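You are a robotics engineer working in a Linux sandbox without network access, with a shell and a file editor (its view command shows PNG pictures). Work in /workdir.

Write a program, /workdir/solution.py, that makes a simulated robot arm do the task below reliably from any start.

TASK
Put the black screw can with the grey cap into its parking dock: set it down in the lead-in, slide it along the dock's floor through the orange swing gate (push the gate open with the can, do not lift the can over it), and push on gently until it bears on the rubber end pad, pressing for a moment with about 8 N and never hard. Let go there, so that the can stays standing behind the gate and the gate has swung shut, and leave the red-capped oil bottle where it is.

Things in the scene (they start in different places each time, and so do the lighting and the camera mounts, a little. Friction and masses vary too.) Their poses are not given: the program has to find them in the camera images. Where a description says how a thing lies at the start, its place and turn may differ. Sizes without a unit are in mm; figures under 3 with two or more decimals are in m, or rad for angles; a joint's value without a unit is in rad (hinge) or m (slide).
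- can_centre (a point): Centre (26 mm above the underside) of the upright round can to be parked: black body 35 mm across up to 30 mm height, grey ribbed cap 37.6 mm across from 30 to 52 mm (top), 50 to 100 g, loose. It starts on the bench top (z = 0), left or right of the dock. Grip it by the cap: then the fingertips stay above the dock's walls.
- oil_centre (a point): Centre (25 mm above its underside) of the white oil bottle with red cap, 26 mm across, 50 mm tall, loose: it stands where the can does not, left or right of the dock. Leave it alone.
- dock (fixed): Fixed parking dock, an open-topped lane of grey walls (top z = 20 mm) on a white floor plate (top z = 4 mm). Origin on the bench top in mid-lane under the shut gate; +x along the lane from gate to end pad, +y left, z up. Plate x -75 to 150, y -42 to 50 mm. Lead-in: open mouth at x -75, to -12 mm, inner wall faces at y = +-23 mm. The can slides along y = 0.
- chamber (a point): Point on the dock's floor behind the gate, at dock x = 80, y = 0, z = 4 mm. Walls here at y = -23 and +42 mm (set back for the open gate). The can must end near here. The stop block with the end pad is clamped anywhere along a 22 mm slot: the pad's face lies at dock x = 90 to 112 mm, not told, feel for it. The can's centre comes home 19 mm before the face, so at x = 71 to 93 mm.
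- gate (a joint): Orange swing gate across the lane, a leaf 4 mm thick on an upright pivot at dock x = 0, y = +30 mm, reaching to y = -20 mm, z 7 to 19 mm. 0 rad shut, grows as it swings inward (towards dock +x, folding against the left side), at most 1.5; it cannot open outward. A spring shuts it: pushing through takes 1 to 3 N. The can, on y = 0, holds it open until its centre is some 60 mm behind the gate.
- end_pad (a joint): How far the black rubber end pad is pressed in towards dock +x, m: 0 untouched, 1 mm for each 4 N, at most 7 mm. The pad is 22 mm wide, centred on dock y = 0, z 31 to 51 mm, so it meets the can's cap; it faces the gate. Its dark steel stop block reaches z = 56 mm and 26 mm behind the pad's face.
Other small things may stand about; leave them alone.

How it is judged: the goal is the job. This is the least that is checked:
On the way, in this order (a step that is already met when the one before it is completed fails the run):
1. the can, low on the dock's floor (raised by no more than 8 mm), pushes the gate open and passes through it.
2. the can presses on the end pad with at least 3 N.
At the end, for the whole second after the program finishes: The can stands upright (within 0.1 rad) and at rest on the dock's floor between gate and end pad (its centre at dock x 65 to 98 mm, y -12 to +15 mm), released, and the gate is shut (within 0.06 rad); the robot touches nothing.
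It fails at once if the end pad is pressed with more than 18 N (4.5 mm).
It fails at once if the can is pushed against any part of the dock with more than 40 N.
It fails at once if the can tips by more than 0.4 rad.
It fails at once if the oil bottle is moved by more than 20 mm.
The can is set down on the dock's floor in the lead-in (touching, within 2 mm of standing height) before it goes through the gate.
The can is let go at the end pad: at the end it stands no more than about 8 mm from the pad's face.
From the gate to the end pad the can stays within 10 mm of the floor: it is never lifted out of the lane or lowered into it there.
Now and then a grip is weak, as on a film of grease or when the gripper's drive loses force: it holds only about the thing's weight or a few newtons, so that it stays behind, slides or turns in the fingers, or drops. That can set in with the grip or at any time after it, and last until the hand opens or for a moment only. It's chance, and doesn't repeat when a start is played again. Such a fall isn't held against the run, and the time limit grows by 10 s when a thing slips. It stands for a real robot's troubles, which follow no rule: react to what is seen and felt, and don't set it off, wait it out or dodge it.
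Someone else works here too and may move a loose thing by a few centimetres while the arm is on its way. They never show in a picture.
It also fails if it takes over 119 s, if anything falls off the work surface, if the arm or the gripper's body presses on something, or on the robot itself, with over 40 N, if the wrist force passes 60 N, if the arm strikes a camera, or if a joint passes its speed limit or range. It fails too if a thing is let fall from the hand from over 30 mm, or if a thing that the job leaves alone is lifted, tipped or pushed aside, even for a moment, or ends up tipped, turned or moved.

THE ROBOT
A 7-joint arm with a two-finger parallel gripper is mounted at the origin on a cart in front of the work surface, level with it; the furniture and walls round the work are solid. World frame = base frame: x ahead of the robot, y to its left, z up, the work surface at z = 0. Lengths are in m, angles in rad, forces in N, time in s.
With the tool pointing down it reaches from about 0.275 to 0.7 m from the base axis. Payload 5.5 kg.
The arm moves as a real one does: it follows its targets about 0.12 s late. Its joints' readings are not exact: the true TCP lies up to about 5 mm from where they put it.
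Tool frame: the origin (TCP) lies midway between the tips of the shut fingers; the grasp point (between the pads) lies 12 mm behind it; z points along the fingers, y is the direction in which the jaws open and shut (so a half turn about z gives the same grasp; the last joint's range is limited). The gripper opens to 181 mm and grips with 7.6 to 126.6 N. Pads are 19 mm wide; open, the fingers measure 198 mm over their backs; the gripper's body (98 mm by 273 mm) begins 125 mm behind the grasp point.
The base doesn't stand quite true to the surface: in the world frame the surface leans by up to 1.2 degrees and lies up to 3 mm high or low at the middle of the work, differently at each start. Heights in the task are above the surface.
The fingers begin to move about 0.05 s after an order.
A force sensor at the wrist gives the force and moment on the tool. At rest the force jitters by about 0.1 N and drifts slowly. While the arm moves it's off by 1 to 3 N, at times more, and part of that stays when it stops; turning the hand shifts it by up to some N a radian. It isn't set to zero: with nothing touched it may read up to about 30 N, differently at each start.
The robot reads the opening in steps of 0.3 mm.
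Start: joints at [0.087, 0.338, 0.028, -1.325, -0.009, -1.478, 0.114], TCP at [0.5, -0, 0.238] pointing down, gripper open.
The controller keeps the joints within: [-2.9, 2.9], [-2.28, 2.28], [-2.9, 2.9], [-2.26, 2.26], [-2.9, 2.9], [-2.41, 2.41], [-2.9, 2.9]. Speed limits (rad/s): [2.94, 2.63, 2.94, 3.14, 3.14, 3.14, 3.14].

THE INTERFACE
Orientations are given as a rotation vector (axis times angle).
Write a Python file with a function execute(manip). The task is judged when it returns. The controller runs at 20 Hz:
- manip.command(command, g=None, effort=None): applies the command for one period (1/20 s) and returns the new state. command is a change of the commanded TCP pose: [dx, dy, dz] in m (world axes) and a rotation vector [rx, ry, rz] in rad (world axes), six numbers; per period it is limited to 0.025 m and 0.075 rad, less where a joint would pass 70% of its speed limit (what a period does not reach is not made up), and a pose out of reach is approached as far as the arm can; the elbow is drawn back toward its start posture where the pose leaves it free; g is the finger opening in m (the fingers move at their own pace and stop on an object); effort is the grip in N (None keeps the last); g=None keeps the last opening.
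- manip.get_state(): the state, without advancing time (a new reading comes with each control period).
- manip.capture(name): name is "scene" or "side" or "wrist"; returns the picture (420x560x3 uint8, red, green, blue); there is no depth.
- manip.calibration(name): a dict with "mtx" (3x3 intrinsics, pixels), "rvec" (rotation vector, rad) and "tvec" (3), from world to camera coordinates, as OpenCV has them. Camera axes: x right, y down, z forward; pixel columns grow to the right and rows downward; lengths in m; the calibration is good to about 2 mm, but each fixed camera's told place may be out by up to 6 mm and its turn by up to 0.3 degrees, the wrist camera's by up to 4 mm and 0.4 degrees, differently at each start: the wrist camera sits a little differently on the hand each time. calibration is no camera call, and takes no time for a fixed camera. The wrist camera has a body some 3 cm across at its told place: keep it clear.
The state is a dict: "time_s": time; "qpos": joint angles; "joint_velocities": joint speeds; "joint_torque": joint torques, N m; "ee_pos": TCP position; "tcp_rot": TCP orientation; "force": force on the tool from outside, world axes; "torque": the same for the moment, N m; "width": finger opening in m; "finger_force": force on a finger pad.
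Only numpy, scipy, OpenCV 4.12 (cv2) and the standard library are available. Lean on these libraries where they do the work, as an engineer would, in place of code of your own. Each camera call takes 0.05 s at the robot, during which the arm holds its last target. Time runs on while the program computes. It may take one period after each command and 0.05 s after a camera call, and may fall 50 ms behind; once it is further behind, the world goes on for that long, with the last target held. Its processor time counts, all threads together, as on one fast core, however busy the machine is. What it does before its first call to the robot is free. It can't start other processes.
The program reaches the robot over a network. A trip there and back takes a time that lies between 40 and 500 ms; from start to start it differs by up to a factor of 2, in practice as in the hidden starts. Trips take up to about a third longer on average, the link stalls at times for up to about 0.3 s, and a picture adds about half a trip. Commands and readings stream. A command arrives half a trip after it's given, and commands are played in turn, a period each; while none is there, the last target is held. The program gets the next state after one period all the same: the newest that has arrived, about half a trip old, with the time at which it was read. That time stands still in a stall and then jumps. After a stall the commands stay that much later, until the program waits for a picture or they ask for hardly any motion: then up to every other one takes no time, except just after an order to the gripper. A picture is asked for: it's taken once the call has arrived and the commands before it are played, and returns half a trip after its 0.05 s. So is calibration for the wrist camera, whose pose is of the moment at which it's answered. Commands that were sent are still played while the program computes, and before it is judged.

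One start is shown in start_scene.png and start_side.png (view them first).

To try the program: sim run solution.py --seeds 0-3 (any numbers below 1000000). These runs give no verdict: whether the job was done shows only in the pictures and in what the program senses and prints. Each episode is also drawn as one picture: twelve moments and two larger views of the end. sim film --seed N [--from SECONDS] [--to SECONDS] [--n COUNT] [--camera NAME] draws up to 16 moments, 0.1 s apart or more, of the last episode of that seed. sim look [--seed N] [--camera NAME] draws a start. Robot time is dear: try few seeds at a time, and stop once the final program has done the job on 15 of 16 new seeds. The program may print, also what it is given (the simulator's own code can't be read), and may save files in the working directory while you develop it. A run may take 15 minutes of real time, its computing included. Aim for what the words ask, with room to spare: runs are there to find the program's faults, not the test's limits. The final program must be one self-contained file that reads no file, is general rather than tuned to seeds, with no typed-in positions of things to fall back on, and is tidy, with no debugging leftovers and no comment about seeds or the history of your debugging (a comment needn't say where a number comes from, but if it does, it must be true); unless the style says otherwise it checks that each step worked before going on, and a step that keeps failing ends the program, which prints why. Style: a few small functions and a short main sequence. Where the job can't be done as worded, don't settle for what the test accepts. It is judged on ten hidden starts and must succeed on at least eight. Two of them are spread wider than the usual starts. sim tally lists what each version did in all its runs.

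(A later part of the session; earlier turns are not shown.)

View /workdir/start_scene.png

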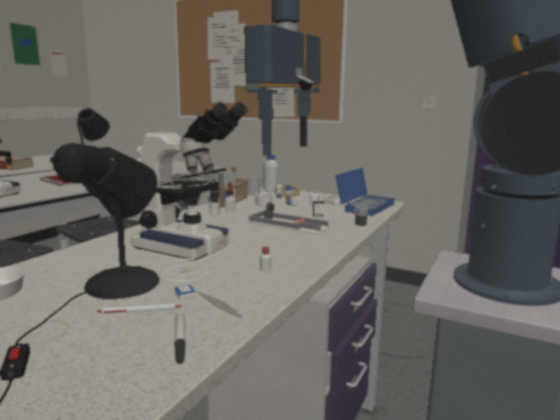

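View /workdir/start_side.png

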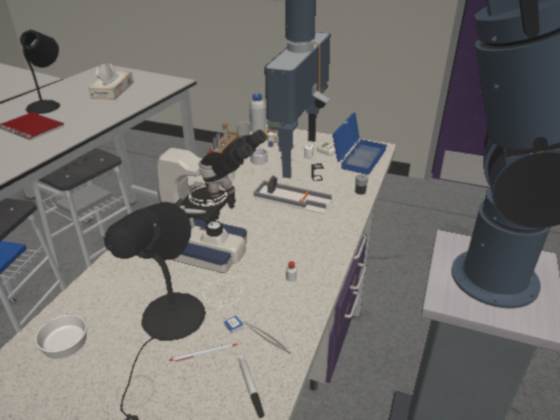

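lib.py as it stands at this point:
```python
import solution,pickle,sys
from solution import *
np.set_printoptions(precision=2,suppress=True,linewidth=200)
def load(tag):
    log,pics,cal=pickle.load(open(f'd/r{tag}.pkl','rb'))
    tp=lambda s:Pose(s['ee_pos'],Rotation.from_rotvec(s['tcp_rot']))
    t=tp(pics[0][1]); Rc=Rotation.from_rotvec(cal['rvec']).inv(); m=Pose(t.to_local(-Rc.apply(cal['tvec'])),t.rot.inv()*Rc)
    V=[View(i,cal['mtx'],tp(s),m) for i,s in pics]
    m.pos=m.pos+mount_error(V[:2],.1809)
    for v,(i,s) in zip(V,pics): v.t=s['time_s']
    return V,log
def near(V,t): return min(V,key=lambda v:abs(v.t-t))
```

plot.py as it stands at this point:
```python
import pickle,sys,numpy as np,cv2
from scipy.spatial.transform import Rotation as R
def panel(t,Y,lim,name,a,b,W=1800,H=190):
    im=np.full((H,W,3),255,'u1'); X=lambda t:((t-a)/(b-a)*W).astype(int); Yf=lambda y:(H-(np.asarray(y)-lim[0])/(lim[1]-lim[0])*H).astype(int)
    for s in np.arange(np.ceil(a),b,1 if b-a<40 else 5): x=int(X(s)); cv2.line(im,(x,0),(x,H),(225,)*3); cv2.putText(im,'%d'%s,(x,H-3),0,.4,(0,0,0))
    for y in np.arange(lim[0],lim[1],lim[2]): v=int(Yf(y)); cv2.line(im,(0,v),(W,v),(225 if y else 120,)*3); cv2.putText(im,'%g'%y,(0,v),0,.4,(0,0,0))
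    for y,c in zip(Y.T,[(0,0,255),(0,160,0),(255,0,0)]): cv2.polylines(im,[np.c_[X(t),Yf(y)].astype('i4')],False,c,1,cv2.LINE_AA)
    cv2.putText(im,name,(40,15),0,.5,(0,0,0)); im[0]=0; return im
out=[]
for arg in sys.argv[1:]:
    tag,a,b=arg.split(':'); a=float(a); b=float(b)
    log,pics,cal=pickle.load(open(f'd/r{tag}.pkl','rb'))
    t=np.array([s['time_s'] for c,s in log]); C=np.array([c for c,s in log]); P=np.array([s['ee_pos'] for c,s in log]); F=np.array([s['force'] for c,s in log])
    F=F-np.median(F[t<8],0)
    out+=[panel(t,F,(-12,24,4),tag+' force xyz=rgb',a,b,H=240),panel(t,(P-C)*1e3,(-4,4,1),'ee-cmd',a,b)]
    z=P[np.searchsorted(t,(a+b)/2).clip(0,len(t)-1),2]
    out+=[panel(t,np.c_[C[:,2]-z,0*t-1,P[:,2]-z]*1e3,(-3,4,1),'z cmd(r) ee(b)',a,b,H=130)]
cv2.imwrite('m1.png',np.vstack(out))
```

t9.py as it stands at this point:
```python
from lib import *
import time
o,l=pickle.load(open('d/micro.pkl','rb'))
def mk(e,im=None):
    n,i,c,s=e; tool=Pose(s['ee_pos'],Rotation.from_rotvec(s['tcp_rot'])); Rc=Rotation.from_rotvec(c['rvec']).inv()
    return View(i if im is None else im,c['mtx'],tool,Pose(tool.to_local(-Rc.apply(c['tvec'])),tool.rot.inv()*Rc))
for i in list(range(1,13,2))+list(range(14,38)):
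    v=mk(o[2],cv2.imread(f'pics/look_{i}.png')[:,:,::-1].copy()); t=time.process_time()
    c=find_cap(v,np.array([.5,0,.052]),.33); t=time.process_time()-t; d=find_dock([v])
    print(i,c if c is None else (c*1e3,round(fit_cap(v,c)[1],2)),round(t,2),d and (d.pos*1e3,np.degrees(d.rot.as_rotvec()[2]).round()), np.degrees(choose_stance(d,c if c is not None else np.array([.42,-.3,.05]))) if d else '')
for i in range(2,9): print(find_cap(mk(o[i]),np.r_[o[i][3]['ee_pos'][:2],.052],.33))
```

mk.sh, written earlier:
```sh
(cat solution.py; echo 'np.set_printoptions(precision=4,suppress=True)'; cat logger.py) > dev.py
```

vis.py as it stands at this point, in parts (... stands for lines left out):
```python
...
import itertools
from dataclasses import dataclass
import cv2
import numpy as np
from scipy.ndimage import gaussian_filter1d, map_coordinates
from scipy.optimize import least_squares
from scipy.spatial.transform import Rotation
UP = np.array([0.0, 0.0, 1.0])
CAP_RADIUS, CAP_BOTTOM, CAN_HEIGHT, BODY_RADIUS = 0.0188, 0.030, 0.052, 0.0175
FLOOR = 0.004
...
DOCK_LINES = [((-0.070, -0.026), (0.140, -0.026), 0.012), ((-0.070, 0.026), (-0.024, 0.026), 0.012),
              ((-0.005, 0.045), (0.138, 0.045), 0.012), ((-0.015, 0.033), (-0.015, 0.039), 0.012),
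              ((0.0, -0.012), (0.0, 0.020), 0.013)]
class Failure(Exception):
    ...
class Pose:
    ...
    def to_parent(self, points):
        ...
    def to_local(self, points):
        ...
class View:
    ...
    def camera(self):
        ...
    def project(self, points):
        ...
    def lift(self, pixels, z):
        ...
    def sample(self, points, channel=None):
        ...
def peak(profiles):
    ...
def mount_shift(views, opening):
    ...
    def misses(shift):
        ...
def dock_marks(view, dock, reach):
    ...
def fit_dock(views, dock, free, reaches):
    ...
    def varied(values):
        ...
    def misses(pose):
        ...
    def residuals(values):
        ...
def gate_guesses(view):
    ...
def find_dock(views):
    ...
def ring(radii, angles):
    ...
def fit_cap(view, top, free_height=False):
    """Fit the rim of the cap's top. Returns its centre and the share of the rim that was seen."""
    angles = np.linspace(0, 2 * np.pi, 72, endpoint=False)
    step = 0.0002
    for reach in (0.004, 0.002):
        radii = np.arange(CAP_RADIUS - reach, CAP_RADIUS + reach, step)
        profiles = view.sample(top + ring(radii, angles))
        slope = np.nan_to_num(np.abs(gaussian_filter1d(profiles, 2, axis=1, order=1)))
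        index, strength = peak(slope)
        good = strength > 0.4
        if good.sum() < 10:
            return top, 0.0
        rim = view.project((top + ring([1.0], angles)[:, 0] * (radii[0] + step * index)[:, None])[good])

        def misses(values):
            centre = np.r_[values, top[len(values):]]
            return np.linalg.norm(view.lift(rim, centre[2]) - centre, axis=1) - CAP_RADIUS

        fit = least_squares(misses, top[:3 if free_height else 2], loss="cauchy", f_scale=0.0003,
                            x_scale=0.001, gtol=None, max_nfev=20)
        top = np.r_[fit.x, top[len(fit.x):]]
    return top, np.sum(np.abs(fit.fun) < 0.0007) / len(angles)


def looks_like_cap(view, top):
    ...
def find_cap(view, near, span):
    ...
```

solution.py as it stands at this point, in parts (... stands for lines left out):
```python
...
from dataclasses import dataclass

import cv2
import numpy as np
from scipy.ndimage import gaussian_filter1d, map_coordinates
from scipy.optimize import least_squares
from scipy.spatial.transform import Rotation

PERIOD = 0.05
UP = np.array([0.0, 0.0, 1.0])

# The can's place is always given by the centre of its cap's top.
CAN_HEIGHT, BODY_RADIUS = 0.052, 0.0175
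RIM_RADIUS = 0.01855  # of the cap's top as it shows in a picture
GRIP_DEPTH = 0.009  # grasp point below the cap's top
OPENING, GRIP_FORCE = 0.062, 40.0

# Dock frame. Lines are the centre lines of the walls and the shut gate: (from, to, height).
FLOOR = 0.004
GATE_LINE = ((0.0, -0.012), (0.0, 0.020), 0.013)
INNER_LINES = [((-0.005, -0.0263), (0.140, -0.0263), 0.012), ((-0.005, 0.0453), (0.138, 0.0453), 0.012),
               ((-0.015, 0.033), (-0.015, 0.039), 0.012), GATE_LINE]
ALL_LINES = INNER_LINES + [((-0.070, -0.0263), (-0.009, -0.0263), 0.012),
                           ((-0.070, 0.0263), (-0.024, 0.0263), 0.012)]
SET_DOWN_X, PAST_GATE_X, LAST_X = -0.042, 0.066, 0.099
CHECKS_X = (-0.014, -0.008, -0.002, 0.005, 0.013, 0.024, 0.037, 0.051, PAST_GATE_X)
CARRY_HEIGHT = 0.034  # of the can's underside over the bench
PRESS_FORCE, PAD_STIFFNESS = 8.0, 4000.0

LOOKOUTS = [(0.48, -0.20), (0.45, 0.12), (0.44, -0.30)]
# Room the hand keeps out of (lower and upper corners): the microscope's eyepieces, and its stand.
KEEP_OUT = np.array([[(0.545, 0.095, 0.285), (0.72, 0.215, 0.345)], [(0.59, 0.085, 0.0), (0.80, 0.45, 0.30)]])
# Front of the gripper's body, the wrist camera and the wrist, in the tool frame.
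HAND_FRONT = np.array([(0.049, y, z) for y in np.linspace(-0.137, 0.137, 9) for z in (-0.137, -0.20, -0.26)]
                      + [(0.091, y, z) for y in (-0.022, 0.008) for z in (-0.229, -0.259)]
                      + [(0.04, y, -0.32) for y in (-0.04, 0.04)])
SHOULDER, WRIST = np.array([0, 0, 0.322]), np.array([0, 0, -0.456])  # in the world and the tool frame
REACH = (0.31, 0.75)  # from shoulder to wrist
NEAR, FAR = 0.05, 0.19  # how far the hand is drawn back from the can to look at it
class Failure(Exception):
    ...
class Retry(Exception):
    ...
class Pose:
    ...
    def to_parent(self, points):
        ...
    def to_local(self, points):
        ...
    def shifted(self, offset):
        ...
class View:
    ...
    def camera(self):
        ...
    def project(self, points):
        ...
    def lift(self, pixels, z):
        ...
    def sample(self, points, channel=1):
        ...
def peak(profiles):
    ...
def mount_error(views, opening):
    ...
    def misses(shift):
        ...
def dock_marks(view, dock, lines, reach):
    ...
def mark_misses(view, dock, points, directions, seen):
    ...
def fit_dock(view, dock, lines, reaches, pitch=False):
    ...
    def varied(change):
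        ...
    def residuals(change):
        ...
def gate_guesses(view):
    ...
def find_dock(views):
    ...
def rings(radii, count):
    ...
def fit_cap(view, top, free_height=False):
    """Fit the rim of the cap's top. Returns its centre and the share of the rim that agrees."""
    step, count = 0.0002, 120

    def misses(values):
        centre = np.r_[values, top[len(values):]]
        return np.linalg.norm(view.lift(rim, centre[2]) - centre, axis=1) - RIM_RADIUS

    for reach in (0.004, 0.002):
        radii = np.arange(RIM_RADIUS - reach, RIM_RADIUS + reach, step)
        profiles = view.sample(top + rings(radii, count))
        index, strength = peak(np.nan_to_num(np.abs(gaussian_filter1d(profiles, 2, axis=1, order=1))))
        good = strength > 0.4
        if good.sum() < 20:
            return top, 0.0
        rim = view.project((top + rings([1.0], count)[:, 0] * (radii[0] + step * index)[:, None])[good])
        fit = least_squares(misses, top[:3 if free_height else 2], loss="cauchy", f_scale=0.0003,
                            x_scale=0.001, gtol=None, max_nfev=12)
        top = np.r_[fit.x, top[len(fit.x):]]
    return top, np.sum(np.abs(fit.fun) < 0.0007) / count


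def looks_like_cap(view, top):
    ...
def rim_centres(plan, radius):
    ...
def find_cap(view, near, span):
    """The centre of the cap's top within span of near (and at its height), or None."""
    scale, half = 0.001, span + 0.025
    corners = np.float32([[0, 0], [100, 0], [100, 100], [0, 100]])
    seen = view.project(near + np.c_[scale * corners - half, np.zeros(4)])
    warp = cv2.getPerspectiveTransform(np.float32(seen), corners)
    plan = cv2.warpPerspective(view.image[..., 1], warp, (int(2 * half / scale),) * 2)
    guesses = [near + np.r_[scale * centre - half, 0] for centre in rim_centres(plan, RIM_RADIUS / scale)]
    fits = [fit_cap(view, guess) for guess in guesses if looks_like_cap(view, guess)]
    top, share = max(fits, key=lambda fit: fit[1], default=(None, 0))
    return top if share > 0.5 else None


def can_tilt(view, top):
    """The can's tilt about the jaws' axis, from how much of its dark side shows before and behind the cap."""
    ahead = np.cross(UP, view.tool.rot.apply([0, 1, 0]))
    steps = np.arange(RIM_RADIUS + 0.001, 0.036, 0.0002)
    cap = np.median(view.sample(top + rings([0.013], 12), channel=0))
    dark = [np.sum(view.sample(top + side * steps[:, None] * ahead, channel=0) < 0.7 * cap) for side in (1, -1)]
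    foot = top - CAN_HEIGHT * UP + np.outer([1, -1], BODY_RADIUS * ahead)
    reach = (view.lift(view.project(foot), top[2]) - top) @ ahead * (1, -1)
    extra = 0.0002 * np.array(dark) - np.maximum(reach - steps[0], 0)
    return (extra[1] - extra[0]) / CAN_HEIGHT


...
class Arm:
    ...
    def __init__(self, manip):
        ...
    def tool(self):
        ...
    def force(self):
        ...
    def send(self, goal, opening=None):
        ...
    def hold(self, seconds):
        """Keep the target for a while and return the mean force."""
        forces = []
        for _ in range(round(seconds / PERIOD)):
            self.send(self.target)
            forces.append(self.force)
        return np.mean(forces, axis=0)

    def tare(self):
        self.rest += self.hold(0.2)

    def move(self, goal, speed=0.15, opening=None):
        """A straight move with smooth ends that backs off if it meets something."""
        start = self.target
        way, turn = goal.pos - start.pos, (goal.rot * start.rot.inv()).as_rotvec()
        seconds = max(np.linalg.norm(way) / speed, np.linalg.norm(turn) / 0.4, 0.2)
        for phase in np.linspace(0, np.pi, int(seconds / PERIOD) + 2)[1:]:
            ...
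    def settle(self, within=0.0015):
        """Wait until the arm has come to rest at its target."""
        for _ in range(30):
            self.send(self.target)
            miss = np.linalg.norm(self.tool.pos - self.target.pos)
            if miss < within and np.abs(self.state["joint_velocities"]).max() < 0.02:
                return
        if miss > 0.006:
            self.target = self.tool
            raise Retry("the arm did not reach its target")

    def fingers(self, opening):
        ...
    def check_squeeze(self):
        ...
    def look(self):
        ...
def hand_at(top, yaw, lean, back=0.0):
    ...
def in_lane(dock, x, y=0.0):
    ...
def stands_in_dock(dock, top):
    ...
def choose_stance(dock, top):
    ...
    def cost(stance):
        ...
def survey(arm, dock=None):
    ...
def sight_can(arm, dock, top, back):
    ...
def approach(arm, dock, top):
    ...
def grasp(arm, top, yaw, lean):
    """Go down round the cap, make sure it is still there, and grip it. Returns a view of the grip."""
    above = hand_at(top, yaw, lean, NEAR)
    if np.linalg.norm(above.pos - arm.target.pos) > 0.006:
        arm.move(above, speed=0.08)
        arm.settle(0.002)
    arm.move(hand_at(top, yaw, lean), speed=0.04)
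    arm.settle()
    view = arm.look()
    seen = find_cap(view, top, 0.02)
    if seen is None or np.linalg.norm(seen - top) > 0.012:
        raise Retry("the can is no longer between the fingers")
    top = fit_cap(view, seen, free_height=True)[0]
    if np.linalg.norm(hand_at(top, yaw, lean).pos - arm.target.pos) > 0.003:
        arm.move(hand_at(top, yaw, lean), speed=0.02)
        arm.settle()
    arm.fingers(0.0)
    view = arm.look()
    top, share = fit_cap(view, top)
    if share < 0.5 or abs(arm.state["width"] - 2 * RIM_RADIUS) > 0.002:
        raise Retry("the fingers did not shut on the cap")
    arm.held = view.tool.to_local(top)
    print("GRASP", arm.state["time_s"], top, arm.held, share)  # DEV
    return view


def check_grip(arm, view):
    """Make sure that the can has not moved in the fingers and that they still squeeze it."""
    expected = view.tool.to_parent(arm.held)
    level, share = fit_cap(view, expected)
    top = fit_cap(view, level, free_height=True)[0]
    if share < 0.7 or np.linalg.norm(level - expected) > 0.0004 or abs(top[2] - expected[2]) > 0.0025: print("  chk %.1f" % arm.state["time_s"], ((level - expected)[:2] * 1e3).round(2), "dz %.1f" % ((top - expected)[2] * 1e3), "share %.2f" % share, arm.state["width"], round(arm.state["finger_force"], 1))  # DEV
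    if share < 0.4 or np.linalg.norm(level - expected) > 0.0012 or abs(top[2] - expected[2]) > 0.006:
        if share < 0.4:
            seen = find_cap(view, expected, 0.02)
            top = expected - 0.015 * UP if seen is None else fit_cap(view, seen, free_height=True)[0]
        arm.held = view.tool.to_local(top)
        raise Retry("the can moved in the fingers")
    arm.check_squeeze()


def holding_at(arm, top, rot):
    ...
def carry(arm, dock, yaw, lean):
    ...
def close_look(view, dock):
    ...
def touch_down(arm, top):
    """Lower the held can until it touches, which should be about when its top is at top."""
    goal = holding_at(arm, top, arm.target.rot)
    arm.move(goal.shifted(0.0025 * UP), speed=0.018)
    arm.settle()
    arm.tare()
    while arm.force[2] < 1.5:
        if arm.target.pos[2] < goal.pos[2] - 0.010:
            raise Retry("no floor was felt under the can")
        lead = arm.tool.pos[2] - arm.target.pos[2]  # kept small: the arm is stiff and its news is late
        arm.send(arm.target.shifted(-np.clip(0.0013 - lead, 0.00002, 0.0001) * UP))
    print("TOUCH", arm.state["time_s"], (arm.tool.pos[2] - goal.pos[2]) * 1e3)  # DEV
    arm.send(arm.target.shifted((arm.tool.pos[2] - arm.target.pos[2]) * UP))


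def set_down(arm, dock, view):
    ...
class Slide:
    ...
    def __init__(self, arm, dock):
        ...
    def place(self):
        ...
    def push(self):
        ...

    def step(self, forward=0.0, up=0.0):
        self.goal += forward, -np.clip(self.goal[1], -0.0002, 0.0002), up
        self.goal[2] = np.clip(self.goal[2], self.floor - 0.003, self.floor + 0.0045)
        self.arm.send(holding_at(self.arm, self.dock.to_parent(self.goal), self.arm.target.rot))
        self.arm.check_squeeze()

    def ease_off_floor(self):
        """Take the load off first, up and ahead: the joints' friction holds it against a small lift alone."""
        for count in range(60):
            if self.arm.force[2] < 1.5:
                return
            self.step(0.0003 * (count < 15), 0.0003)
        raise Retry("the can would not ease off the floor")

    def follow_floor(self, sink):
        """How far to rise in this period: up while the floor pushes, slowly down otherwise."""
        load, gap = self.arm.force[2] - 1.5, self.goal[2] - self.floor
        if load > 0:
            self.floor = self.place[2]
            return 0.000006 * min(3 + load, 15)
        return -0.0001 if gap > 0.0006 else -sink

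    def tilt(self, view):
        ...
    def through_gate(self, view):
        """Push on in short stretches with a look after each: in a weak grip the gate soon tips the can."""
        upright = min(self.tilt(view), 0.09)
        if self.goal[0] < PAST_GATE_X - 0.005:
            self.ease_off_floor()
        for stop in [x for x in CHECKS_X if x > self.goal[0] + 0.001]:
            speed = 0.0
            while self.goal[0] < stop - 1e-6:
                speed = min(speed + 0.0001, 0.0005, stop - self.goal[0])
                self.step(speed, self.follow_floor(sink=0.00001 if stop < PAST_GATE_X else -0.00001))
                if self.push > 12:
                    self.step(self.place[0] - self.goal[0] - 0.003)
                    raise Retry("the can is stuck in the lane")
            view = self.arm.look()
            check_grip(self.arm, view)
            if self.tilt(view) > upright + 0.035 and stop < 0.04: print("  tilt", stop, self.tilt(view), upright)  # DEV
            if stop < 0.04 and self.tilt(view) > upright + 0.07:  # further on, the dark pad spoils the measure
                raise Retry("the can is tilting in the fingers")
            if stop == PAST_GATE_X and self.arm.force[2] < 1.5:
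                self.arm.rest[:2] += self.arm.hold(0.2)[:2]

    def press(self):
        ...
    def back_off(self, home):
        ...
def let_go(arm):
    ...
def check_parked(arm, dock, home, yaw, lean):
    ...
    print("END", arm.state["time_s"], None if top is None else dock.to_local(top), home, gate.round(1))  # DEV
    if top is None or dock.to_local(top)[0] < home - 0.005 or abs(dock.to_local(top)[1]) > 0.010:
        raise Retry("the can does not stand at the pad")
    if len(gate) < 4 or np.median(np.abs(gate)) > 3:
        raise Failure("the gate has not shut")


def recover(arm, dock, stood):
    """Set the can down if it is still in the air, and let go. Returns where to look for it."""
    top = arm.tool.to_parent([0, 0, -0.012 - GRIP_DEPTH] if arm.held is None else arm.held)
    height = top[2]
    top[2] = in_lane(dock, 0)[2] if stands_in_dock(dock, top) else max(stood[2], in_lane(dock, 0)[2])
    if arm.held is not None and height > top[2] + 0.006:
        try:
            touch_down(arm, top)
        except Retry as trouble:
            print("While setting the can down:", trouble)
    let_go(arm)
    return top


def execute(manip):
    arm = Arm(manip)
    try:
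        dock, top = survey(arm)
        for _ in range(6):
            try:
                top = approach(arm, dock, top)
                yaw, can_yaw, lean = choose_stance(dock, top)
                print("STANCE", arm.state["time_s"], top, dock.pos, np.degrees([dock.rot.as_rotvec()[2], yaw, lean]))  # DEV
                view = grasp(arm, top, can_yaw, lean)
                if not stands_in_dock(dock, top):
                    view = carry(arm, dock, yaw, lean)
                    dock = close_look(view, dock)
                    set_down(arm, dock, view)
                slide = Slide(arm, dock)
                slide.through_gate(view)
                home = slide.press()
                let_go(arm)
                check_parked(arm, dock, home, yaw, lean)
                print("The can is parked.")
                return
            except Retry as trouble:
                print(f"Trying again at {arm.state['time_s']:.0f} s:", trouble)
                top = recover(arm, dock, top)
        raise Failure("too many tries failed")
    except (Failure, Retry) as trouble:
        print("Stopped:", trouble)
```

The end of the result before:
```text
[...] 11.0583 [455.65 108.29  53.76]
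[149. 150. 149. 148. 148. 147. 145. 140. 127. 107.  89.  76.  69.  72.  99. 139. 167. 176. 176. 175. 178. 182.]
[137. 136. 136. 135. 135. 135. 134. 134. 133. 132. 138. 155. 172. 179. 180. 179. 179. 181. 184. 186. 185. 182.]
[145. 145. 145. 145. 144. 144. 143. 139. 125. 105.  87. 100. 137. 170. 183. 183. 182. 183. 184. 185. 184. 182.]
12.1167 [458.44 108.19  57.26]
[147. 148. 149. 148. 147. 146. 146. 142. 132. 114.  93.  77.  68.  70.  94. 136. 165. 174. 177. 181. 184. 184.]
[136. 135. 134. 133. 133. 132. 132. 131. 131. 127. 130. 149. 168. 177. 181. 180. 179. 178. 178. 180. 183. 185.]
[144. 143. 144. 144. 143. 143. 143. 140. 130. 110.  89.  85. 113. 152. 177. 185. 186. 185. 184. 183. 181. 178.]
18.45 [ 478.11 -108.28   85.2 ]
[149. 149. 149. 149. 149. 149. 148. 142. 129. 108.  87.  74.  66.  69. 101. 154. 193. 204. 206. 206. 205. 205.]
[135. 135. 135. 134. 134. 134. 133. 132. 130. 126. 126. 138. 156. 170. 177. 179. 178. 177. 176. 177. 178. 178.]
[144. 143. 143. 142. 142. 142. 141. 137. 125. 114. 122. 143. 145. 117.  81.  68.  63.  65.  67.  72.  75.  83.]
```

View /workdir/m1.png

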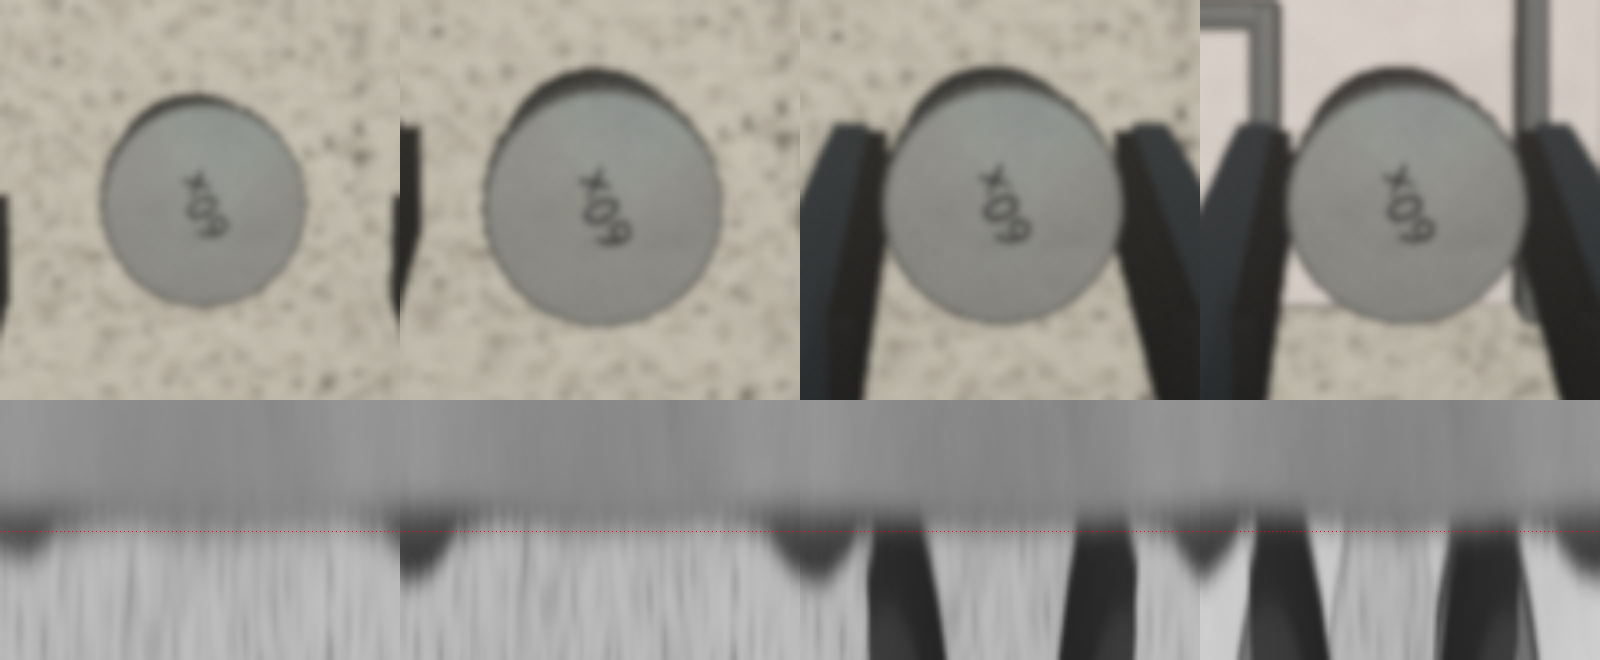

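```bash
cd /workdir; python3 - <<'E'
exec(open('ed.py').read())
rep('''        index, strength = peak(np.nan_to_num(np.abs(gaussian_filter1d(profiles, 2, axis=1, order=1))))
''','''        slope = np.nan_to_num(np.abs(gaussian_filter1d(profiles, 2, axis=1, order=1)))
        begun = np.cumsum(slope > 0.35 * slope.max(axis=1, keepdims=True), axis=1) > 0
        index, strength = peak(slope * (np.cumsum(begun, axis=1) < 8))  # the innermost clear edge is the rim
''')
save()
E
cat > t10.py <<'E'
from lib import *
import glob
for f in sorted(glob.glob('d/r*.pkl')):
    tag=f[3:8]; V,log=load(tag); d=find_dock(V[:2]); pics=pickle.load(open(f,'rb'))[1]
    H=[i for i,(im,s) in enumerate(pics) if s['width']<.04]
    hv=[i for i in H if abs(d.to_local(V[i].tool.pos)[1])<.012 and d.to_local(V[i].tool.pos)[2]>.05][0]
    v=V[hv]; dn=fit_dock(v,d,INNER_LINES,(.014,.012,.011),True)[0]
    L=[s for c,s in log if s['time_s']>v.t]; s=[s for s in L if s['force'][2]-L[0]['force'][2]>2.5][0]
    z=s['ee_pos'][2]; out=[]
    for i in [H[0]-1]+list(range(H[0],hv+1))+[hv+1]*(hv+1<len(V)):
        w=V[i]; t=find_cap(w,w.tool.to_parent([0,0,-.021]),.01)
        t,sh=fit_cap(w,fit_cap(w,w.tool.to_parent([0,0,-.021]) if t is None else t)[0],True)
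        out.append('%5.1f(%.2f)'%((z+t[2]-w.tool.pos[2]-in_lane(dn,-.042)[2])*1e3,sh))
    print(tag,'lean %2.0f'%np.degrees(np.arccos(-v.tool.rot.apply(UP)[2])),*out)
E
python3 t10.py
```

```text
00792 lean 21  -3.5(0.99)  -1.7(0.95)  -1.7(0.95)  -1.5(0.95)  -3.6(0.93) -26.2(0.42)
06203 lean 18   0.0(1.00)  -1.1(0.97)  -1.0(0.96)  -1.0(0.96)  -1.7(0.96)  -2.1(0.81)
06574 lean  0  -5.7(0.94)  -5.3(0.97)  -5.4(0.97)  -5.6(0.98)  -5.2(0.98)  -5.2(0.97)
35225 lean  0  -3.8(0.94)  -4.5(0.97)  -4.7(0.97)  -4.9(0.98)  -4.8(0.97)  -5.4(0.98)
42050 lean  0  -3.3(0.97)  -4.1(0.97)  -5.4(0.92)  -5.8(0.95)  -4.6(0.97)  -5.1(0.97)
43357 lean 27  -4.1(0.95)  -5.1(0.98)  -5.0(0.94)  -5.3(0.94)  -5.8(0.91)  -9.9(0.99)
63769 lean  0  -5.0(0.98)  -5.2(0.98)  -8.5(0.98)  -7.3(0.97)  -5.8(0.97)   0.5(0.66)
72917 lean 27  -0.1(0.94)  -6.0(0.93)  -5.9(0.93)  -6.0(0.92)  -5.4(0.86)  -5.9(0.82)
77408 lean  0  -4.7(0.96)  -5.4(0.96)  -5.2(0.97)  -5.3(0.97)  -5.7(0.97)
81393 lean  0  -5.4(0.98)  -5.7(0.98)  -5.4(0.97)  -5.6(0.97)  -5.7(0.98)  -6.1(0.97)
82786 lean 18  -1.2(1.00)  -2.0(0.95)  -1.7(0.95)  -1.8(0.95)  -3.6(0.96)  -3.6(0.86)
84654 lean  9  -5.4(0.93)  -6.1(0.94)  -6.3(0.97)  -6.3(0.96)  -6.2(0.93)
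```

```bash
cd /workdir; python3 - <<'E'
exec(open('ed.py').read())
rep('''RIM_RADIUS = 0.01855  # of the cap's top as it shows in a picture
''','''CAP_WIDTH = 0.037  # as the fingers read it
RIM_RADIUS, BEVEL = 0.0180, 0.00055  # the cap's top, and the dark bevel that adds to it against a light ground
''')
rep("2 * RIM_RADIUS) > 0.002","CAP_WIDTH) > 0.002")
rep('''        rim = view.project((top + rings([1.0], count)[:, 0] * (radii[0] + step * index)[:, None])[good])
''','''        lighter = gradient[np.arange(count), index.round().astype(int)] > 0
        found = radii[0] + step * index - BEVEL * lighter
        rim = view.project((top + rings([1.0], count)[:, 0] * found[:, None])[good])
''')
rep('''        slope = np.nan_to_num(np.abs(gaussian_filter1d(profiles, 2, axis=1, order=1)))
''','''        gradient = np.nan_to_num(gaussian_filter1d(profiles, 2, axis=1, order=1))
        slope = np.abs(gradient)
''')
rep("steps = np.arange(RIM_RADIUS + 0.001, 0.036, 0.0002)","steps = np.arange(0.0195, 0.036, 0.0002)")
rep("rim_centres(plan, RIM_RADIUS / scale)","rim_centres(plan, CAP_WIDTH / 2 / scale)")
save()
E
python3 t10.py
```

```text
00792 lean 21  -3.5(0.98)  -0.1(0.95)  -0.3(0.95)  -0.2(0.94)  -1.8(0.96) -21.2(0.32)
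06203 lean 18   0.0(1.00)   0.5(0.96)   0.8(0.95)   0.6(0.96)  -0.2(0.96)   0.2(0.91)
06574 lean  0  -2.7(1.00)  -1.8(0.97)  -1.9(0.97)  -2.0(0.97)  -1.5(0.98)  -1.6(0.97)
35225 lean  0  -1.1(1.00)  -0.1(0.97)  -0.4(0.97)  -0.5(0.97)  -0.3(0.99)  -1.2(0.98)
42050 lean  0  -0.9(1.00)   0.3(0.98)  -0.5(0.98)  -0.6(0.97)  -0.1(0.99)  -0.6(0.98)
43357 lean 27  -1.8(0.98)  -1.0(0.98)  -0.9(0.98)  -1.0(0.98)  -1.3(0.97)  -6.5(0.90)
63769 lean  0  -2.4(1.00)  -0.9(0.98)  -2.2(0.97)  -1.9(0.97)  -1.5(0.97) -12.2(0.53)
72917 lean 27   1.8(1.00)  -1.4(0.94)  -1.4(0.97)  -1.6(0.95)  -0.9(0.97)  -0.9(0.97)
77408 lean  0  -1.6(1.00)  -1.1(0.97)  -0.9(0.97)  -1.0(0.97)  -1.5(0.97)
81393 lean  0  -2.6(1.00)  -1.5(0.98)  -1.2(0.97)  -1.4(0.98)  -1.4(0.99)  -1.8(0.98)
82786 lean 18  -1.2(1.00)  -0.4(0.96)   0.0(0.95)  -0.1(0.96)  -2.1(0.95)  -0.8(0.89)
84654 lean  9  -2.4(0.99)  -1.4(0.96)  -1.7(0.97)  -1.6(0.96)  -1.3(0.97)
```

```bash
cd /workdir; python3 - <<'E'
exec(open('ed.py').read())
rep("    top, share = fit_cap(view, top)\n    if share < 0.5","    top, share = fit_cap(view, top, free_height=True)\n    if share < 0.5")
rep('''    arm.held = view.tool.to_local(top)
    print("GRASP"''','''    arm.check_squeeze()
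    arm.held = view.tool.to_local(top)
    print("GRASP"''')
rep("abs(top[2] - expected[2]) > 0.006","abs(top[2] - expected[2]) > 0.004")
rep('''goal.shifted(0.0025 * UP), speed=0.018)
    arm.settle()
    arm.tare()
''','''goal.shifted(0.004 * UP), speed=0.018)
    arm.settle()
    if arm.force[2] < 5:
        arm.rest += arm.hold(0.2)
''')
rep('''
    def tare(self):
        self.rest += self.hold(0.2)
''','')
rep('''            if miss < within and np.abs(self.state["joint_velocities"]).max() < 0.02:
''','''            still = np.abs(self.state["joint_velocities"]).max() < 0.02
            if (still and miss < within) or self.force[2] > 10:
''')
rep('"""Wait until the arm has come to rest at its target."""','"""Wait until the arm has come to rest at its target, or on something."""')
rep("(0.45, 0.12), (0.44, -0.30)]","(0.45, 0.12), (0.41, 0.20), (0.43, -0.30)]")
i=s.index("def execute"); s=s[:i]+'''def execute(manip):
    arm = Arm(manip)
    try:
        dock, top = survey(arm)
        for _ in range(TRIES):
            try:
                top = approach(arm, dock, top)
                yaw, can_yaw, lean = choose_stance(dock, top)
                print("STANCE", arm.state["time_s"], top, dock.pos, np.degrees([dock.rot.as_rotvec()[2], yaw, lean]))  # DEV
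                view = grasp(arm, top, can_yaw, lean)
                if not stands_in_dock(dock, top):
                    view = carry(arm, dock, yaw, lean)
                    dock = close_look(view, dock)
                    set_down(arm, dock, view)
                slide = Slide(arm, dock)
                slide.through_gate(view)
                home = slide.press()
                let_go(arm)
                check_parked(arm, dock, home, yaw, lean)
                print("The can is parked.")
                return
            except Retry as trouble:
                print(f"Trying again at {arm.state['time_s']:.0f} s:", trouble)
                top = recover(arm, dock, top)
        raise Failure(f"{TRIES} tries failed")
    except (Failure, Retry) as trouble:
        print("Stopped:", trouble)
'''
rep("PERIOD = 0.05\n","PERIOD, TRIES = 0.05, 6\n")
rep("share < 0.7 or np","share < 0.8 or np")
save()
E
cat > inject.py <<'E'

_ex2 = execute
def execute(manip):
    class Inj:
        n=None; k=0; done=False; cum=None
        def __getattr__(s,a): return getattr(manip,a)
        def command(s,c,g=None,effort=None):
            st=manip.get_state()
            if s.n is None and st['finger_force']>30: s.n=0
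            if s.n is not None: s.n+=1
            if s.n is not None and not s.done and WHEN(s,st): s.done=True; s.k=DUR; print('INJECT',st['time_s'],st['ee_pos'])
            if s.k>0:
                s.k-=1; g=0.041 if s.k else 0.0
            return manip.command(c,g,effort)
    _ex2(Inj())
E
sh mk.sh; (cat dev.py; echo 'DUR=8; WHEN=lambda s,st: s.n>42'; cat inject.py) > dev2.py; sim run dev2.py --seeds 104;  (cat dev.py; echo 'DUR=8; WHEN=lambda s,st: st["ee_pos"][0]>0.60 and st["ee_pos"][2]<.045'; cat inject.py) > dev2.py; sim run dev2.py --seeds 101;  (cat dev.py; echo 'DUR=20; WHEN=lambda s,st: s.n>3'; cat inject.py) > dev2.py; sim run dev2.py --seeds 106
```

```text
seed 104: stopped at 15.11 s: the force at the wrist passed 60 N (15.11 s, 0.22 s of it while the program computed)
  peaks (forces smoothed over 0.04 s; joint_speed as a share of its limit): {'wrist_N': 63.07, 'joint_speed': 0.31}
  printed:
    STANCE 7.425 [0.4552 0.1075 0.0498] [ 0.5173 -0.12   -0.0046] [-15.8084 -15.8084   9.    ]
    GRASP 10.9167 [0.4555 0.1076 0.0504] [ 0.0007  0.0001 -0.021 ] 0.975
    INJECT 13.4917 [0.4593 0.0167 0.0627]
      chk 14.1 [1.9  0.21] dz -8.3 share 0.54 0.040870000000000004 0.1
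    Trying again at 14 s: the can moved in the fingers
    While setting the can down: the can slipped out of the fingers
    tag 84654
seed 104 drawn, picture: /workdir/pics/film_20_104.png
1 run
seed 101: ran (69.35 s, 0.42 s of it while the program computed)
  peaks (forces smoothed over 0.04 s; joint_speed as a share of its limit): {'wrist_N': 45.37, 'joint_speed': 0.29}
  printed:
    STANCE 15.2167 [ 0.4403 -0.3282  0.0427] [ 0.5832 -0.1859 -0.0044] [0.5586 0.5586 0.    ]
    GRASP 18.975 [ 0.4412 -0.3282  0.0453] [ 0.0006 -0.0001 -0.0235] 0.975
    DOCK 72 [-1.3894 -0.2425  1.4166] [ 0.5818 -0.1862 -0.003 ] [ 0.0024 -1.1338  0.3494]
    TOUCH 29.9333 -1.8993685327389764
      tilt -0.014 0.03294238792867332 -0.009274362902312289
    INJECT 39.85 [ 0.6    -0.1862  0.0279]
    Trying again at 40 s: the grip has weakened
    STANCE 43.1417 [ 0.6012 -0.1914  0.0483] [ 0.5818 -0.1862 -0.003 ] [0.3494 0.3494 0.    ]
    GRASP 46.9667 [ 0.6019 -0.1914  0.0521] [ 0.0005 -0.     -0.0243] 0.975
    PRESSED 62.1083 0.0863652280514952 0.0880044288399126 7.700983743922257
    BACKED [ 0.0849 -0.0008  0.0551] [ 0.1115  0.0506 -0.6696] 0.054567871593920986
    END 67.875 [ 0.0863 -0.0002  0.056 ] 0.08607918290393203 [-0.5 -0.6 -0.5 -0.5 -0.5 -0.5 -0.5 -0.4 -0.5 -0.5]
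    The can is parked.
    tag 06574
seed 101 drawn, picture: /workdir/pics/film_21_101.png
1 run
seed 106: stopped at 14.28 s: the force at the wrist passed 60 N (14.28 s, 0.19 s of it while the program computed)
  peaks (forces smoothed over 0.04 s; joint_speed as a share of its limit): {'wrist_N': 61.11, 'joint_speed': 0.34}
  printed:
    STANCE 7.925 [ 0.4367 -0.3045  0.0477] [ 0.6215 -0.0752 -0.0061] [-4.3777  5.6223 27.    ]
    GRASP 11.5583 [ 0.436  -0.3046  0.0475] [ 0.0035  0.0001 -0.02  ] 0.9416666666666667
    INJECT 11.6583 [ 0.4421 -0.3045  0.0281]
      chk 13.0 [-3.5  -0.06] dz -6.9 share 0.41 0.040870000000000004 0.0
    Trying again at 13 s: the can moved in the fingers
    While setting the can down: the can slipped out of the fingers
    tag 43299
seed 106 drawn, picture: /workdir/pics/film_22_106.png
1 run
```

```bash
cd /workdir; python3 plot.py 06574:26:52; python3 - <<'E'
from lib import *
V,log=load('06574')
for v in V[:8]:
    n=np.array([.4403,-.3282,.0476])
    print(v.t,v.tool.pos*1e3,find_cap(v,np.r_[v.tool.pos[:2],.0476],.33),fit_cap(v,n),looks_like_cap(v,fit_cap(v,n)[0]))
v=V[1]; top=fit_cap(v,n)[0]
print(v.sample(top+rings([.01,.013,.016,.023,.026],12)).round().T)
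cv2.imwrite('m2.png',np.hstack([v.image[:330,:,::-1] for v in V[1:4]]))
E
```

View /workdir/m1.png

View /workdir/m2.png

```text
0.6667 [499.74   0.04 238.08] None (array([ 0.44, -0.33,  0.05]), np.float64(0.30833333333333335)) False
2.6333 [ 481.1  -198.43  237.63] [ 0.44 -0.33  0.05] (array([ 0.44, -0.33,  0.05]), np.float64(0.5083333333333333)) True
6.9917 [349.68 -23.8   76.96] None (array([ 0.44, -0.33,  0.05]), 0.0) False
8.7667 [348.94 -23.91 216.15] None (array([ 0.44, -0.33,  0.05]), 0.0) False
9.4 [349.84 -23.58 217.11] None (array([ 0.44, -0.33,  0.05]), 0.0) False
12.5333 [ 479.92 -199.76  238.44] [ 0.44 -0.33  0.05] (array([ 0.44, -0.33,  0.05]), np.float64(0.525)) True
15.2167 [ 443.71 -326.53   76.21] [ 0.44 -0.33  0.05] (array([ 0.44, -0.33,  0.05]), np.float64(0.975)) True
18.0083 [ 440.52 -328.18   21.81] [ 0.44 -0.33  0.05] (array([ 0.44, -0.33,  0.05]), np.float64(1.0)) True
[[157. 158. 154. 155. 157. 158. 157. 161. 159. 158. 156. 158.]
 [157. 158. 157. 154. 155. 157. 154. 158. 158. 160. 158. 160.]
 [154. 156. 156. 150. 149. 156. 162. 169. 166. 164. 159. 158.]
 [165.  47.  49. 128. 199. 215. 206. 198. 217. 215. 217. 209.]
 [208.  28.  30. 209. 211. 212. 206. 201. 219. 217. 219. 213.]]
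```

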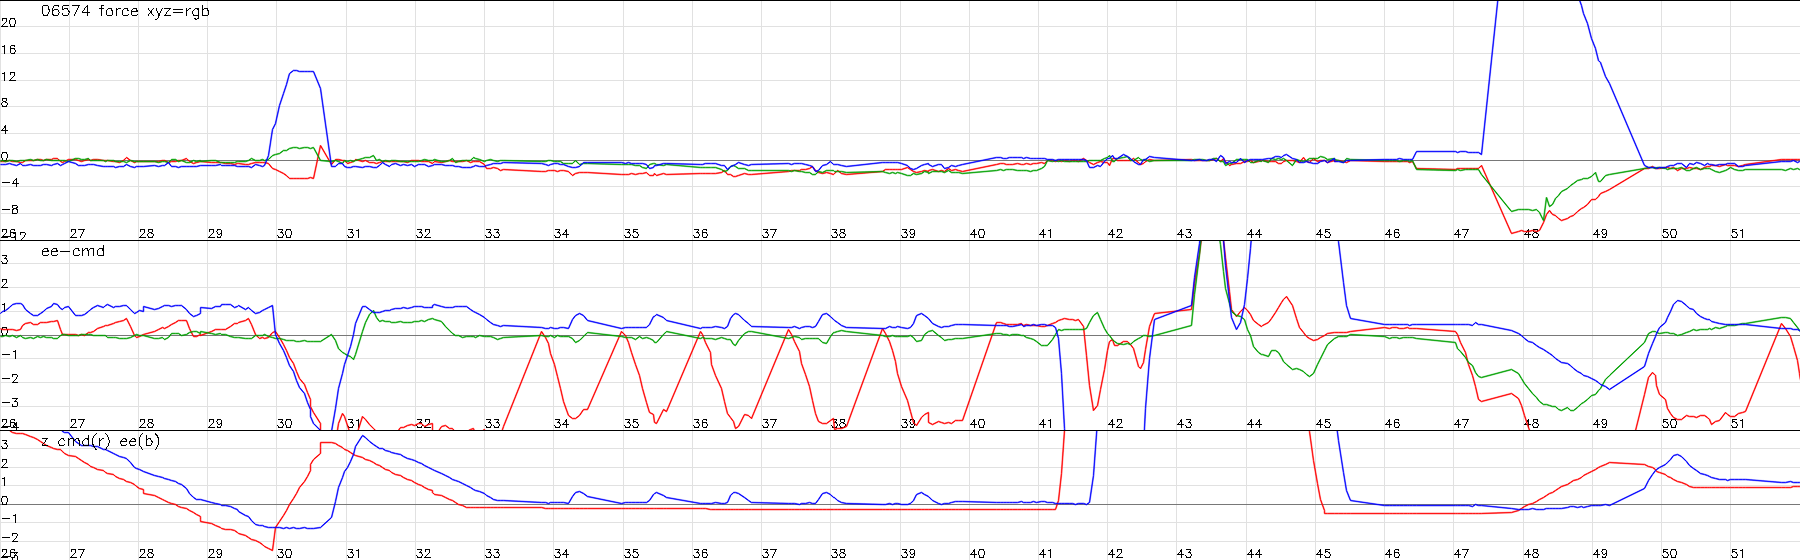

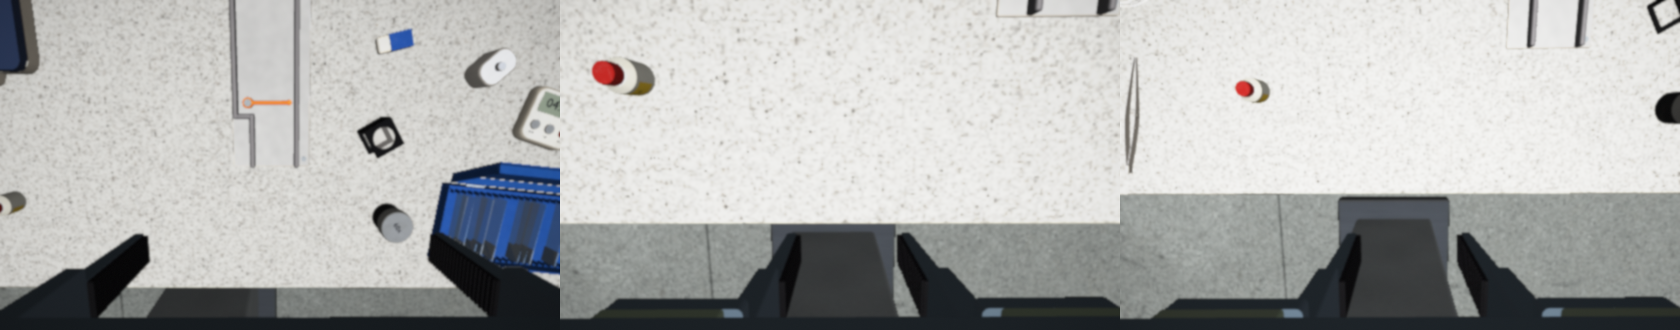

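```bash
cd /workdir; python3 - <<'E'
exec(open('ed.py').read())
rep('''    step, count = 0.0002, 120
''','''    pixel = np.linalg.norm(top - view.camera.pos) / view.mtx[0, 0]
    step, count = pixel / 3, 120
''')
rep("for reach in (0.004, 0.002):","for reach in (6 * pixel, 3.5 * pixel):")
rep("f_scale=0.0003,","f_scale=pixel / 2,")
rep("np.abs(fit.fun) < 0.0007","np.abs(fit.fun) < 1.1 * pixel")
rep("share > 0.5 else None","share > 0.7 else None")
rep("if share < 0.5 or abs","if share < 0.7 or abs")
between("    if share < 0.4 or np","    arm.check_squeeze()\n\n\ndef holding",'''    if share < 0.6 or np.linalg.norm(level - expected) > 0.0012 or abs(top[2] - expected[2]) > 0.004:
        raise Retry("the can moved in the fingers")
''')
between("def recover","def execute",'''def cap_in_fingers(arm):
    """Where the cap's top is in the tool frame, or None if the fingers no longer hold it."""
    view = arm.look()
    if abs(arm.state["width"] - CAP_WIDTH) > 0.002 or arm.state["finger_force"] < 1:
        return None
    fits = [fit_cap(view, view.tool.to_parent([0, 0, z]), free_height=True) for z in (-0.021, -0.010)]
    top, share = max(fits, key=lambda fit: fit[1])
    held = view.tool.to_local(top)
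    return held if share > 0.7 and held[2] < -0.003 else None


def recover(arm, dock, stood):
    """Set the can down if it is still held in the air, and let go. Returns where to look for it."""
    was_held, arm.held = arm.held is not None, None
    arm.hold(0.2)
    arm.held = cap_in_fingers(arm) if was_held else None
    top = arm.tool.to_parent([0, 0, -0.021] if arm.held is None else arm.held)
    standing = in_lane(dock, 0)[2] if stands_in_dock(dock, top) else max(stood[2], in_lane(dock, 0)[2])
    in_air, top[2] = top[2] > standing + 0.006, standing
    if arm.held is not None and in_air:
        try:
            touch_down(arm, top)
        except Retry as trouble:
            print("While setting the can down:", trouble)
    let_go(arm)
    return top


''')
between("    def ease_off_floor","    def follow_floor",'''    def ease_off_floor(self):
        """Take the load off first, up and ahead: the joints' friction holds it against a small lift alone."""
        near_pad = self.goal[0] > PAST_GATE_X - 0.005
        for count in range(60):
            if count >= 8 and (near_pad or self.arm.force[2] < 1.5):
                return
            self.step(0.00025 * (count < 15 and not near_pad), 0.0003)
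        raise Retry("the can would not ease off the floor")

''')
rep('''        if self.goal[0] < PAST_GATE_X - 0.005:
            self.ease_off_floor()
''','''        self.ease_off_floor()
''')
rep("-0.0001 if gap > 0.0006","-0.0001 if gap > 0.0006")
save()
E
python3 t10.py; python3 t9.py | sed 's/np.float64//g;s/array//g' | cut -c1-60 | paste - - ; cat > t11.py <<'E'
from lib import *
import glob
for f in sorted(glob.glob('d/r*.pkl')):
    tag=f[3:8]; V,log=load(tag); d=find_dock(V[:2]); out=[]
    for v in V:
        if v.tool.pos[2]>.2:
            c=find_cap(v,np.r_[v.tool.pos[:2],d.pos[2]+.052],.33); out.append('-' if c is None else '%s %.2f'%((c[:2]*1e3).round(),fit_cap(v,c)[1]))
    print(tag,out)
E
python3 t11.py
```

```text
00792 lean 21  -3.6(0.98)  -0.2(0.94)  -0.3(0.94)  -0.2(0.94)  -1.7(0.96) -16.0(0.40)
06203 lean 18   0.1(1.00)   0.7(0.96)   0.8(0.95)   0.7(0.96)  -0.1(0.95)   0.5(0.86)
06574 lean  0  -2.9(1.00)  -2.2(0.97)  -2.0(0.97)  -2.2(0.97)  -1.9(0.99)  -1.7(0.97)
35225 lean  0  -0.8(0.99)   0.1(0.97)  -0.3(0.97)  -0.5(0.97)  -0.4(0.98)  -1.1(0.97)
42050 lean  0  -0.7(1.00)   0.2(0.98)  -0.6(0.98)  -0.5(0.96)  -0.1(0.98)  -0.8(0.99)
1 (([457.08,  64.21,  52.  ]), (1.0)) 0.06 (([ 533.34, -182.	3 None 0.05 (([ 584.09, -115.71,   -7.02]), (-16.0)) [-15.83
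5 None 0.05 (([ 507.1 , -148.57,  -11.22]), (-10.0)) [-10.01	7 (([469.5 ,  61.22,  52.  ]), (0.92)) 0.06 (([ 457.91, -202
9 (([497.34,  74.65,  52.  ]), (1.0)) 0.06 (([ 496.59, -136.	11 (([464.88, 107.29,  52.  ]), (0.97)) 0.06 (([ 538.31, -18
14 (([521.97, 222.68,  52.  ]), (0.99)) 0.06 (([608.55, -79.	15 None 0.05 (([ 583.22, -102.82,   -7.85]), (-19.0)) [-19.3
16 (([435.64, 143.89,  52.  ]), (0.79)) 0.06 (([ 487.31, -22	17 (([513.73, 153.95,  52.  ]), (0.99)) 0.06 (([ 584.69, -15
18 None 0.06 (([ 600.9 , -104.98,   -3.05]), (9.0)) [9.26 0.	19 (([403.96, 152.33,  52.  ]), (0.9)) 0.06 (([496.41,   4.3
20 None 0.05 (([ 535.23, -153.33,    0.77]), (-8.0)) [-8.26 	21 (([532.72,  97.97,  52.  ]), (1.0)) 0.06 (([ 598.29, -116
22 None 0.05 (([529.78, -41.46,  -1.69]), (-18.0)) [ 2.39  0	23 (([ 459.34, -234.5 ,   52.  ]), (0.99)) 0.06 (([502.94, -
24 None 0.05 None 	25 (([516.66,  97.46,  52.  ]), (0.98)) 0.06 (([ 443.51, -10
26 None 0.05 (([ 545.55, -130.16,   -7.69]), (3.0)) [2.53 0.	27 None 0.05 (([569.9 , -66.6 ,   1.22]), (-16.0)) [ 3.55  0
28 (([499.51, 127.89,  52.  ]), (0.99)) 0.06 (([460.58, -97.	29 None 0.05 (([ 578.25, -101.47,   -4.12]), (5.0)) [5. 0. 0
30 (([ 485.71, -247.94,   52.  ]), (1.0)) 0.06 (([ 568.48, -	31 None 0.05 (([472.39, -99.21,  -7.29]), (-9.0)) [-9.16  0.
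32 (([453.92, 276.27,  52.  ]), (1.0)) 0.06 (([570.2 , -29.6	33 (([438.69,  55.05,  52.  ]), (1.0)) 0.06 (([532.64, -62.5
34 (([445.28,  75.59,  52.  ]), (0.97)) 0.05 (([ 526.06, -10	35 (([ 504.84, -247.12,   52.  ]), (1.0)) 0.06 (([ 547.52, -
36 (([457.32, 138.35,  52.  ]), (0.93)) 0.06 (([ 466.15, -13	37 (([474.25, 210.48,  52.  ]), (0.98)) 0.05 (([591.52, -75.
[0.45 0.28 0.05]	[0.46 0.28 0.05]
[0.46 0.28 0.05]	[0.45 0.28 0.05]
[0.45 0.28 0.05]	[0.46 0.28 0.05]
None	
00792 ['[404. 148.] 0.89', '-']
06203 ['[496.  75.] 0.99', '[496.  75.] 0.98']
06574 ['-', '[ 443. -327.] 0.99', '-', '-', '[ 444. -328.] 1.00']
35225 ['-', '[ 443. -324.] 0.98']
42050 ['-', '[ 395. -288.] 0.98']
43299 ['[ 438. -297.] 0.98', '[ 439. -301.] 0.98']
43357 ['[530.  98.] 0.98', '-']
63769 ['-', '[ 389. -316.] 0.97']
72917 ['-', '[ 423. -264.] 0.97']
77408 ['-', '[ 395. -282.] 0.99']
81393 ['-', '[ 441. -357.] 0.86']
82786 ['[474. 174.] 0.92', '-']
84654 ['[457. 108.] 0.97', '[459. 108.] 0.74']
Traceback (most recent call last):
  File "/workdir/t10.py", line 6, in <module>
    hv=[i for i in H if abs(d.to_local(V[i].tool.pos)[1])<.012 and d.to_local(V[i].tool.pos)[2]>.05][0]
       ~~~~~~~~~~~~~~~~~~~~~~~~~~~~~~~~~~~~~~~~~~~~~~~~~~~~~~~~~~~~~~~~~~~~~~~~~~~~~~~~~~~~~~~~~~~~~^^^
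IndexError: list index out of range
```

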